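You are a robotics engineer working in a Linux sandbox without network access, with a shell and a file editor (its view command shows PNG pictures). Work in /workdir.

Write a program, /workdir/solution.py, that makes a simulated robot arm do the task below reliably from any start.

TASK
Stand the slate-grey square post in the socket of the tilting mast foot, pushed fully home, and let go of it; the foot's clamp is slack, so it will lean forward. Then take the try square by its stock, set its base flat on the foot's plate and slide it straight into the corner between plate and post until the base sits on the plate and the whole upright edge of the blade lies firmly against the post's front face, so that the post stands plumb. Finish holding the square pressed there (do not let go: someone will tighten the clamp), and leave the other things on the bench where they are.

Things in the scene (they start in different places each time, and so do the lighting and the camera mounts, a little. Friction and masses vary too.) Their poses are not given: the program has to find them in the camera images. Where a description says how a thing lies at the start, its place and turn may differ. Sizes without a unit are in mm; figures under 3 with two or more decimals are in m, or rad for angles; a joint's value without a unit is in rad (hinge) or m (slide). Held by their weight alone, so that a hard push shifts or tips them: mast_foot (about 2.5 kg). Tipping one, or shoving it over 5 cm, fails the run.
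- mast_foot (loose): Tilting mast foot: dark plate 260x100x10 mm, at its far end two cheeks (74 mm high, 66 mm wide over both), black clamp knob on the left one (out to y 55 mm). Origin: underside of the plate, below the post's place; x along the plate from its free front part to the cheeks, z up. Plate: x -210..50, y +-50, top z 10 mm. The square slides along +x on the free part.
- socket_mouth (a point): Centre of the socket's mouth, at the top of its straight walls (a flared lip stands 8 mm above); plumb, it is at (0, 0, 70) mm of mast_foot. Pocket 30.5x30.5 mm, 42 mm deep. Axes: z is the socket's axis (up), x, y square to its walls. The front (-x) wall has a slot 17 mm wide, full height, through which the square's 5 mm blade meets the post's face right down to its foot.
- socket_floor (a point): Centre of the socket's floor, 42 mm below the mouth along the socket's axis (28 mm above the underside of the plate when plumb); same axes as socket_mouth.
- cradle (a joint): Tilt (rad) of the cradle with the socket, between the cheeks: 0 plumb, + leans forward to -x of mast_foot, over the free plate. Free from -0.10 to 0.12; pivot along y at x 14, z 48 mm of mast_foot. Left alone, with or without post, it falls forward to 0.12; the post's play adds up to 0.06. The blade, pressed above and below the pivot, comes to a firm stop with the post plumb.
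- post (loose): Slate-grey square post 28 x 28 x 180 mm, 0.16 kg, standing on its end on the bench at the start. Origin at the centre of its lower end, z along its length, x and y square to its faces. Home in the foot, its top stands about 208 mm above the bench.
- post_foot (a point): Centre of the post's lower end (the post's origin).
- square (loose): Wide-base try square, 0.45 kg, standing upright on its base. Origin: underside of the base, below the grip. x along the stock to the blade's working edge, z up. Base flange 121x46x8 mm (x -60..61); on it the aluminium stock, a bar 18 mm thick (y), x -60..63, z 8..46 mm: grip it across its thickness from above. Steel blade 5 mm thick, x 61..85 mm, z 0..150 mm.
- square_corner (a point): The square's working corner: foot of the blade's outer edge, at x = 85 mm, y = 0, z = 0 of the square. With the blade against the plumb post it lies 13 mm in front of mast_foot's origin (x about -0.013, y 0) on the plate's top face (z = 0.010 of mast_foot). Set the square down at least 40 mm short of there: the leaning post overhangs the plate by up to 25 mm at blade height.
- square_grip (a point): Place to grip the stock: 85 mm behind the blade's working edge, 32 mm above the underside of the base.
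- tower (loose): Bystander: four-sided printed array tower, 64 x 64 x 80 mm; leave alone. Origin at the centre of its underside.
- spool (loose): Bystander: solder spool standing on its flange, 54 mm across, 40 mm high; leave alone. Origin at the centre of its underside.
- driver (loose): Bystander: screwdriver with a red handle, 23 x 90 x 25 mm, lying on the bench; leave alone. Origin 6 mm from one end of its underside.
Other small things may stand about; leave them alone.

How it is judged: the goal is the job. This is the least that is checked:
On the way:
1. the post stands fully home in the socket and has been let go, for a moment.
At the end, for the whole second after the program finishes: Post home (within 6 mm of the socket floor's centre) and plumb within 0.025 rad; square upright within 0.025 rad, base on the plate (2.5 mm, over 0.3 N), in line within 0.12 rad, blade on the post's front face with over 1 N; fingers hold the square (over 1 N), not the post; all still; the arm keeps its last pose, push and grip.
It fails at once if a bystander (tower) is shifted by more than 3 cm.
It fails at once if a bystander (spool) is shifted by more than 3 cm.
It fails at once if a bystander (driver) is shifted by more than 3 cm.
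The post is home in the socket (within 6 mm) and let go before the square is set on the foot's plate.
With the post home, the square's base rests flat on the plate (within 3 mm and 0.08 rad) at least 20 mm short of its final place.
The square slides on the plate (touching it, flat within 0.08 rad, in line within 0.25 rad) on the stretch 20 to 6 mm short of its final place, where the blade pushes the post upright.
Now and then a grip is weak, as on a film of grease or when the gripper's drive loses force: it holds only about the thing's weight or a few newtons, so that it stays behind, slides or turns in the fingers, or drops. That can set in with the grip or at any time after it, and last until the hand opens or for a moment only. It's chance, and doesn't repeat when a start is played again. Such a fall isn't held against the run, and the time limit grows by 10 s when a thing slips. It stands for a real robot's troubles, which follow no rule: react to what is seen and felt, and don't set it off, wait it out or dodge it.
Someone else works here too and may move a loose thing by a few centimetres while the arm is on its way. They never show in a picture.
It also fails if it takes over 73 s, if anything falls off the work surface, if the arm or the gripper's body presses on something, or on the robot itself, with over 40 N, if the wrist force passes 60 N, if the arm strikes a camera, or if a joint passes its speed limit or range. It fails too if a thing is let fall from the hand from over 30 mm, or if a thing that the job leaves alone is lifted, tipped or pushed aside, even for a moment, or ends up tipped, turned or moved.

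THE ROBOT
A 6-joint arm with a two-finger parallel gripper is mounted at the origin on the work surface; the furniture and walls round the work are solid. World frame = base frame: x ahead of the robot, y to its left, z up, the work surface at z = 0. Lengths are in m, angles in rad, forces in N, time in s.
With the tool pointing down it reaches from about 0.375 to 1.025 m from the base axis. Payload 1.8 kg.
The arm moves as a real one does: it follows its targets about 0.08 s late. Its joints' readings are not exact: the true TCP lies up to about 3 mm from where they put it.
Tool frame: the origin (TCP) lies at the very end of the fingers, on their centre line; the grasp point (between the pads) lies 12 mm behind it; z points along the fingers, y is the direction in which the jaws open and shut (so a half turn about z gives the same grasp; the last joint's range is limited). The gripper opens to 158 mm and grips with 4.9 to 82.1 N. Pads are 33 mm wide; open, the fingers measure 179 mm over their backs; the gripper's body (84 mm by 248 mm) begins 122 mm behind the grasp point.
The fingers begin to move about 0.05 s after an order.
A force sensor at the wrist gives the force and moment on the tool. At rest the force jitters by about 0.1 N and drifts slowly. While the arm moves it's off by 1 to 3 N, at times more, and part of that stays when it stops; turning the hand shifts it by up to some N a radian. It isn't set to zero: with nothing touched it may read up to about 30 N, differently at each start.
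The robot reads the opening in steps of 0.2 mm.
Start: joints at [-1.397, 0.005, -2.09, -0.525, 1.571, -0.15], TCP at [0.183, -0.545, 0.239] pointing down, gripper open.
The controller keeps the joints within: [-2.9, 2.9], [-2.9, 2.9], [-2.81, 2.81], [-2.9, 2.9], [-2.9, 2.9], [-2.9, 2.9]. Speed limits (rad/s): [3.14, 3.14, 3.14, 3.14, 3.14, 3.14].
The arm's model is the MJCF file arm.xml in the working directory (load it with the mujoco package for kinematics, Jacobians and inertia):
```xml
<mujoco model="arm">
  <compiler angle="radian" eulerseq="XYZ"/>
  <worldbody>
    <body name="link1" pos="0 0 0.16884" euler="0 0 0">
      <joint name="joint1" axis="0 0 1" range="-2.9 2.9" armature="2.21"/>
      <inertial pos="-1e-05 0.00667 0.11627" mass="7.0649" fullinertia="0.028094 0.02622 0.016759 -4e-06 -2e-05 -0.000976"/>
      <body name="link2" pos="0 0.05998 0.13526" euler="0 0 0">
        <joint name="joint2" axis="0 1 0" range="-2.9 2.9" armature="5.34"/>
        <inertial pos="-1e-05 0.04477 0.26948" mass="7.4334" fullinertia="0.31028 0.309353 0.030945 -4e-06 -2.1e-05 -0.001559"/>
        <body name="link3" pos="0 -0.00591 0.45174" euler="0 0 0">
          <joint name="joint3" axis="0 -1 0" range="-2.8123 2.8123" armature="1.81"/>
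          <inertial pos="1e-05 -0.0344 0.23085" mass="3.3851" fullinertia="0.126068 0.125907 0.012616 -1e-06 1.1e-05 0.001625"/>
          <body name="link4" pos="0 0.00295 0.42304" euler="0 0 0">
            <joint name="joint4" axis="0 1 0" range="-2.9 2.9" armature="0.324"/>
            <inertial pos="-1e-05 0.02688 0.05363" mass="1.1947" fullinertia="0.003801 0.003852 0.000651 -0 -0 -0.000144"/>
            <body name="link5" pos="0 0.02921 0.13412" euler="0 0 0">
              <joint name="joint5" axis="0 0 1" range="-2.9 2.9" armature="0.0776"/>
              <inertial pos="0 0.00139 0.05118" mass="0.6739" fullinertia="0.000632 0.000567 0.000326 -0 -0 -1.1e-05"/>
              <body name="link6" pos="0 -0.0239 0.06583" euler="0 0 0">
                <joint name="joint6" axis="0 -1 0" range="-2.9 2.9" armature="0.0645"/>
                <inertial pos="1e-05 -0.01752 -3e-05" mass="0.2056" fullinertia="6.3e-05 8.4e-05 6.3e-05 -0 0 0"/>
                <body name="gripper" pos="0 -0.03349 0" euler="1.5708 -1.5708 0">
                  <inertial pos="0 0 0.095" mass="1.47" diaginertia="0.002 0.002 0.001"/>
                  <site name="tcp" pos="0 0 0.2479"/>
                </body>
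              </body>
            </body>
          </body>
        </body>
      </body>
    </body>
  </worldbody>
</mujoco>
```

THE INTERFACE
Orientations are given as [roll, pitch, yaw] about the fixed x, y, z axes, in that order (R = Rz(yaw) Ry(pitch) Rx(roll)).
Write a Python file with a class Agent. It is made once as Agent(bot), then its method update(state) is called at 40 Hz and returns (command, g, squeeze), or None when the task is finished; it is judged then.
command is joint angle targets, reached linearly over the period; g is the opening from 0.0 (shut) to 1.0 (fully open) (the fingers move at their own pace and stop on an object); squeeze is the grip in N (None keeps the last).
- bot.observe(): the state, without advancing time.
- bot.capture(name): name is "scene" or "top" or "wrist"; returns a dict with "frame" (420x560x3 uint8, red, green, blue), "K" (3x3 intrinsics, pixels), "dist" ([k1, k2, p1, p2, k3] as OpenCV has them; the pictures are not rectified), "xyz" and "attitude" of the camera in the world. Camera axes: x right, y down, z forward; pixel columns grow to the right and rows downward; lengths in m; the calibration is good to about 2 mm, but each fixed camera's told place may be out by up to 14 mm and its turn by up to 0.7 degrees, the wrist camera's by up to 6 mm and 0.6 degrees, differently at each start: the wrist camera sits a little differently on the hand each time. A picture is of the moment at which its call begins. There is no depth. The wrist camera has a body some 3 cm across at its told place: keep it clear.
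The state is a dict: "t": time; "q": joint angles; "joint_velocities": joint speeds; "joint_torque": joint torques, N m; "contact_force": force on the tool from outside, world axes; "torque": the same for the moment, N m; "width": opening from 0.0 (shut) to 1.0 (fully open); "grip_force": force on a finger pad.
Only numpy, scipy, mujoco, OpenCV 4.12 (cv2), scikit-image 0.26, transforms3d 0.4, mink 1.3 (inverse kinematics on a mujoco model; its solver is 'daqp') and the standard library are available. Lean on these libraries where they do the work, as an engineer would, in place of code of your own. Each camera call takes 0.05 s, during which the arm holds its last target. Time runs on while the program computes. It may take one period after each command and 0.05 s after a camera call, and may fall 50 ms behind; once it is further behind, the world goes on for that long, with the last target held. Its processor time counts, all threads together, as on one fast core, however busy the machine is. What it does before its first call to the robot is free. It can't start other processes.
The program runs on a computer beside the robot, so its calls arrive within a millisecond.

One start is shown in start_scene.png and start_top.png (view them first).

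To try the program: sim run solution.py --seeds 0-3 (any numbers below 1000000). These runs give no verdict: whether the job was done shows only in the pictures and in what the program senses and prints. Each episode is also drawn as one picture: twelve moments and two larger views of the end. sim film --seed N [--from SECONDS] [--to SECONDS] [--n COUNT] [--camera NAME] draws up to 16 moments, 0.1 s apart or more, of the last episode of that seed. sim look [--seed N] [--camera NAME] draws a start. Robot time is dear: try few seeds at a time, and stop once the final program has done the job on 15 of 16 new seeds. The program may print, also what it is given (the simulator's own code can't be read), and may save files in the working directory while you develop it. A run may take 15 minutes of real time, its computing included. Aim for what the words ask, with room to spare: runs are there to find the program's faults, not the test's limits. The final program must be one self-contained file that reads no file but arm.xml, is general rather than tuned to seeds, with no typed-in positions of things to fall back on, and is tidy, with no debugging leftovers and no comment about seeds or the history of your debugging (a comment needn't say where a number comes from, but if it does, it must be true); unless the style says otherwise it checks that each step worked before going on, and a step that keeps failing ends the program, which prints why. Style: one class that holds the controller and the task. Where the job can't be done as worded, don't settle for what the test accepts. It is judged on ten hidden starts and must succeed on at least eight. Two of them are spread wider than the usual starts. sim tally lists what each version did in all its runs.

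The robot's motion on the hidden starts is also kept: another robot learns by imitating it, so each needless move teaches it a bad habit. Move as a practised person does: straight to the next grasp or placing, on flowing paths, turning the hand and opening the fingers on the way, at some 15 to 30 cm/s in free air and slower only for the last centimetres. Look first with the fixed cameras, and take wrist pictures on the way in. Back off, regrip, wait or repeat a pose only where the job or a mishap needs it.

View /workdir/start_scene.png

View /workdir/start_top.png

```bash
cd /workdir; ls -la; sim --help; sim run --help; sim look --help; sim film --help; nproc; python -V
```

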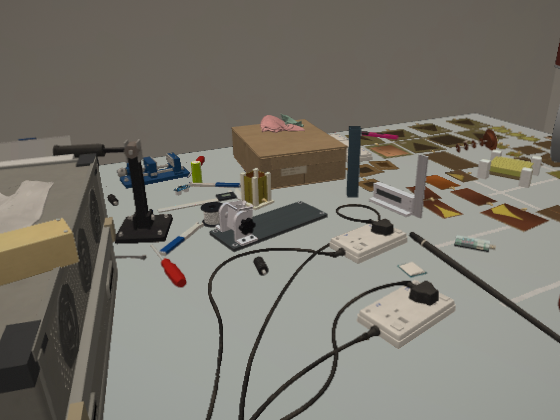

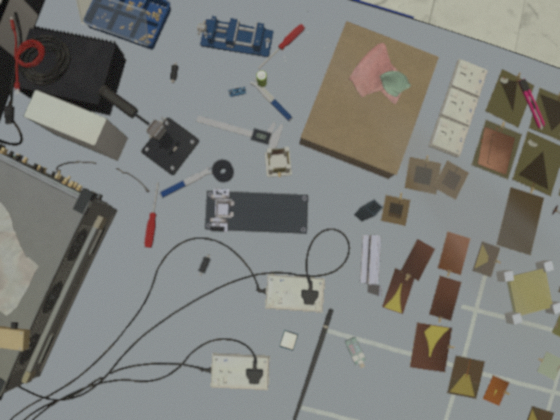

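```text
total 600
drwxr-xr-x  3 agent agent   4096 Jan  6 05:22 .
drwxr-xr-x 23 root  root    4096 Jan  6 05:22 ..
-rw-r--r--  1 agent agent   2087 Jan  1  1970 arm.xml
drwxr-xr-x  2 agent agent   4096 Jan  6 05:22 pics
-rw-r--r--  1 agent agent 243047 Jan  1  1970 start_scene.png
-rw-r--r--  1 agent agent 350150 Jan  1  1970 start_top.png
usage: sim [-h] {run,look,film,tally} ...

positional arguments:
  {run,look,film,tally}

options:
  -h, --help            show this help message and exit
usage: sim run [-h] [--seeds SEEDS] [--film] program

positional arguments:
  program

options:
  -h, --help     show this help message and exit
  --seeds SEEDS
  --film
usage: sim look [-h] [--seed SEED] [--camera CAMERA]

options:
  -h, --help       show this help message and exit
  --seed SEED
  --camera CAMERA
usage: sim film [-h] [--seed SEED] [--from START] [--to STOP] [--n N]
                [--camera CAMERA]

options:
  -h, --help       show this help message and exit
  --seed SEED
  --from START
  --to STOP
  --n N
  --camera CAMERA
4
Python 3.13.15
```

```bash
cd /workdir; ls pics; for s in 0 1 2 3; do sim look --seed $s; done; sim look --seed 0 --camera wrist; ls -la pics; sim tally
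```

```text
picture: /workdir/pics/look_1.png
picture: /workdir/pics/look_2.png
picture: /workdir/pics/look_3.png
picture: /workdir/pics/look_4.png
picture: /workdir/pics/look_5.png
total 1288
drwxr-xr-x 2 agent agent   4096 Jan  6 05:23 .
drwxr-xr-x 3 agent agent   4096 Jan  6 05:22 ..
-rw-r--r-- 1 agent agent 238067 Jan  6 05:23 look_1.png
-rw-r--r-- 1 agent agent 242722 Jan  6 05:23 look_2.png
-rw-r--r-- 1 agent agent 245927 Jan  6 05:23 look_3.png
-rw-r--r-- 1 agent agent 243852 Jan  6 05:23 look_4.png
-rw-r--r-- 1 agent agent 325952 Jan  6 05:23 look_5.png
no runs yet
```

```bash
cd /workdir; cat > cap.py <<'E'
import numpy as np, pickle, time, os
class Agent:
    def __init__(s,bot):
        s.bot=bot
    def update(s,st):
        d={n:s.bot.capture(n) for n in ("scene","top","wrist")}
        d['st']=st
        os.makedirs('caps',exist_ok=True)
        n=len(os.listdir('caps'))
        pickle.dump(d,open(f'caps/c_{time.time_ns()}.pkl','wb'))
        for n in ("scene","top","wrist"):
            print(n,{k:np.round(v,4).tolist() for k,v in d[n].items() if k!='frame'})
        print(st)
        return None
E
sim run cap.py --seeds 0-1; ls caps pics
python -c "
import cv2,numpy as np
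a=[cv2.imread(f'pics/look_{i}.png') for i in range(1,6)];print([x.shape for x in a])
cv2.imwrite('v.png',np.vstack([np.hstack(a[:2]),np.hstack(a[2:4])]))"
```

View /workdir/v.png

View /workdir/pics/look_5.png

```text
seed 0: ran (1.45 s)
  peaks (forces smoothed over 0.04 s; joint_speed as a share of its limit): {'wrist_N': 0.11, 'joint_speed': 0.0}
  printed:
    scene {'K': [[469.0852, 0.0, 285.2882], [0.0, 469.0852, 199.4217], [0.0, 0.0, 1.0]], 'dist': [-0.0384, 0.0, 0.0, 0.0, 0.0], 'xyz': [-0.1242, 0.7572, 0.4743], 'attitude': [-1.9899, 0.027, -2.284]}
    top {'K': [[548.8525, 0.0, 272.6827], [0.0, 548.8525, 212.7899], [0.0, 0.0, 1.0]], 'dist': [-0.1634, 0.0, 0.0, 0.0, 0.0], 'xyz': [0.5396, 0.2047, 1.3864], 'attitude': [-3.0829, -0.0009, -1.5738]}
    wrist {'K': [[335.3618, 0.0, 280.7962], [0.0, 335.3618, 210.489], [0.0, 0.0, 1.0]], 'dist': [-0.0428, 0.0, 0.0, 0.0, 0.0], 'xyz': [0.2192, -0.6074, 0.4646], 'attitude': [2.924, 0.0001, -2.8179]}
    {'t': 0.0, 'q': array([-1.39748568,  0.00551734, -2.09049986, -0.51833318,  1.57080414,
           -0.15050618]), 'joint_velocities': array([-0.00237811, -0.00034406,  0.00046782,  0.00021727, -0.00471061,
           -0.00012357]), 'joint_torque': array([ 5.24382960e-02, -3.80622990e+01,  3.10015049e+01, -5.57375291e+00,
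           -9.98935094e-03,  2.57276982e-02]), 'contact_force': array([ 2.22053875,  4.10345777, -6.8628032 ]), 'torque': array([ 0.13570624, -0.01039444,  0.03900146]), 'grip_force': 0.0, 'width': 1.000418039016975}
seed 1: ran (1.45 s)
  peaks (forces smoothed over 0.04 s; joint_speed as a share of its limit): {'wrist_N': 0.11, 'joint_speed': 0.0}
  printed:
    scene {'K': [[469.0852, 0.0, 285.2882], [0.0, 469.0852, 199.4217], [0.0, 0.0, 1.0]], 'dist': [-0.0384, 0.0, 0.0, 0.0, 0.0], 'xyz': [-0.1046, 0.778, 0.4693], 'attitude': [-1.9874, 0.0085, -2.2412]}
    top {'K': [[548.8525, 0.0, 272.6827], [0.0, 548.8525, 212.7899], [0.0, 0.0, 1.0]], 'dist': [-0.1634, 0.0, 0.0, 0.0, 0.0], 'xyz': [0.5295, 0.197, 1.3756], 'attitude': [-3.1067, -0.0006, -1.5898]}
    wrist {'K': [[335.3618, 0.0, 280.7962], [0.0, 335.3618, 210.489], [0.0, 0.0, 1.0]], 'dist': [-0.0428, 0.0, 0.0, 0.0, 0.0], 'xyz': [0.2192, -0.6074, 0.4646], 'attitude': [2.924, 0.0001, -2.8179]}
    {'t': 0.0, 'q': array([-1.39748292,  0.00551986, -2.0905037 , -0.51833592,  1.57080492,
           -0.1504989 ]), 'joint_velocities': array([-2.93194207e-03,  4.63520006e-05,  5.85938393e-04,  5.17258546e-04,
           -3.16948275e-03,  5.75229509e-04]), 'joint_torque': array([  0.06641123, -38.14679329,  31.03339602,  -5.56418384,
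             0.06121362,   0.05995757]), 'contact_force': array([ 0.56564831, -4.02917361, -1.77282953]), 'torque': array([0.02083618, 0.00622435, 0.01194267]), 'grip_force': 0.0, 'width': 1.000418039016975}
2 run
caps:
c_1799213026075925488.pkl
c_1799213026118433455.pkl

pics:
look_1.png
look_2.png
look_3.png
look_4.png
look_5.png
[(420, 560, 3), (420, 560, 3), (420, 560, 3), (420, 560, 3), (420, 560, 3)]
```

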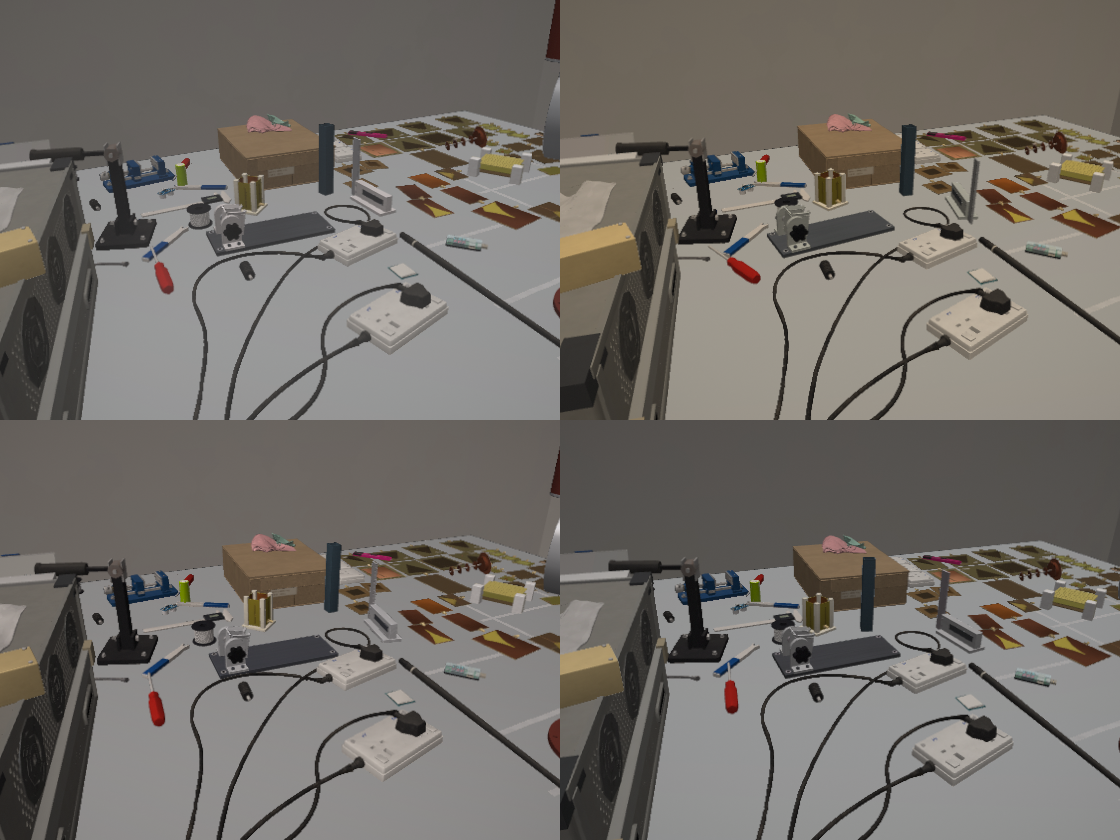

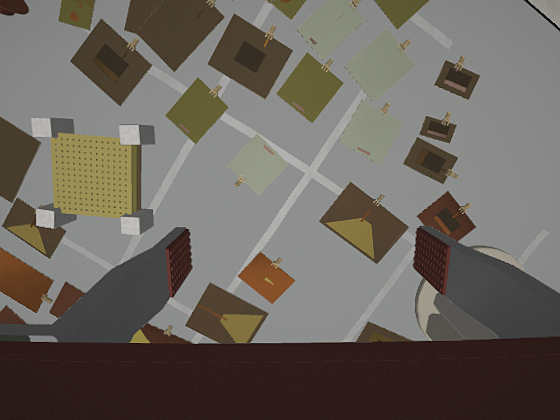

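```bash
cd /workdir; for s in $(seq 0 15); do sim look --seed $s --camera top; done >/dev/null; python -c "
import cv2,numpy as np
a=[cv2.resize(cv2.imread(f'pics/look_{i}.png')[110:330,150:450],None,fx=1.5,fy=1.5,interpolation=cv2.INTER_CUBIC) for i in range(6,22)]
cv2.imwrite('v.png',np.vstack([np.hstack(a[i:i+4]) for i in range(0,16,4)]))
import pickle,glob
d=pickle.load(open(sorted(glob.glob('caps/*'))[0],'rb'))
cv2.imwrite('v2.png',np.vstack([cv2.resize(d['scene']['frame'][100:300,150:450,::-1],None,fx=4,fy=4,interpolation=cv2.INTER_CUBIC),cv2.resize(d['top']['frame'][120:320,150:450,::-1],None,fx=4,fy=4,interpolation=cv2.INTER_CUBIC)]))
"
```

View /workdir/v.png

View /workdir/v2.png

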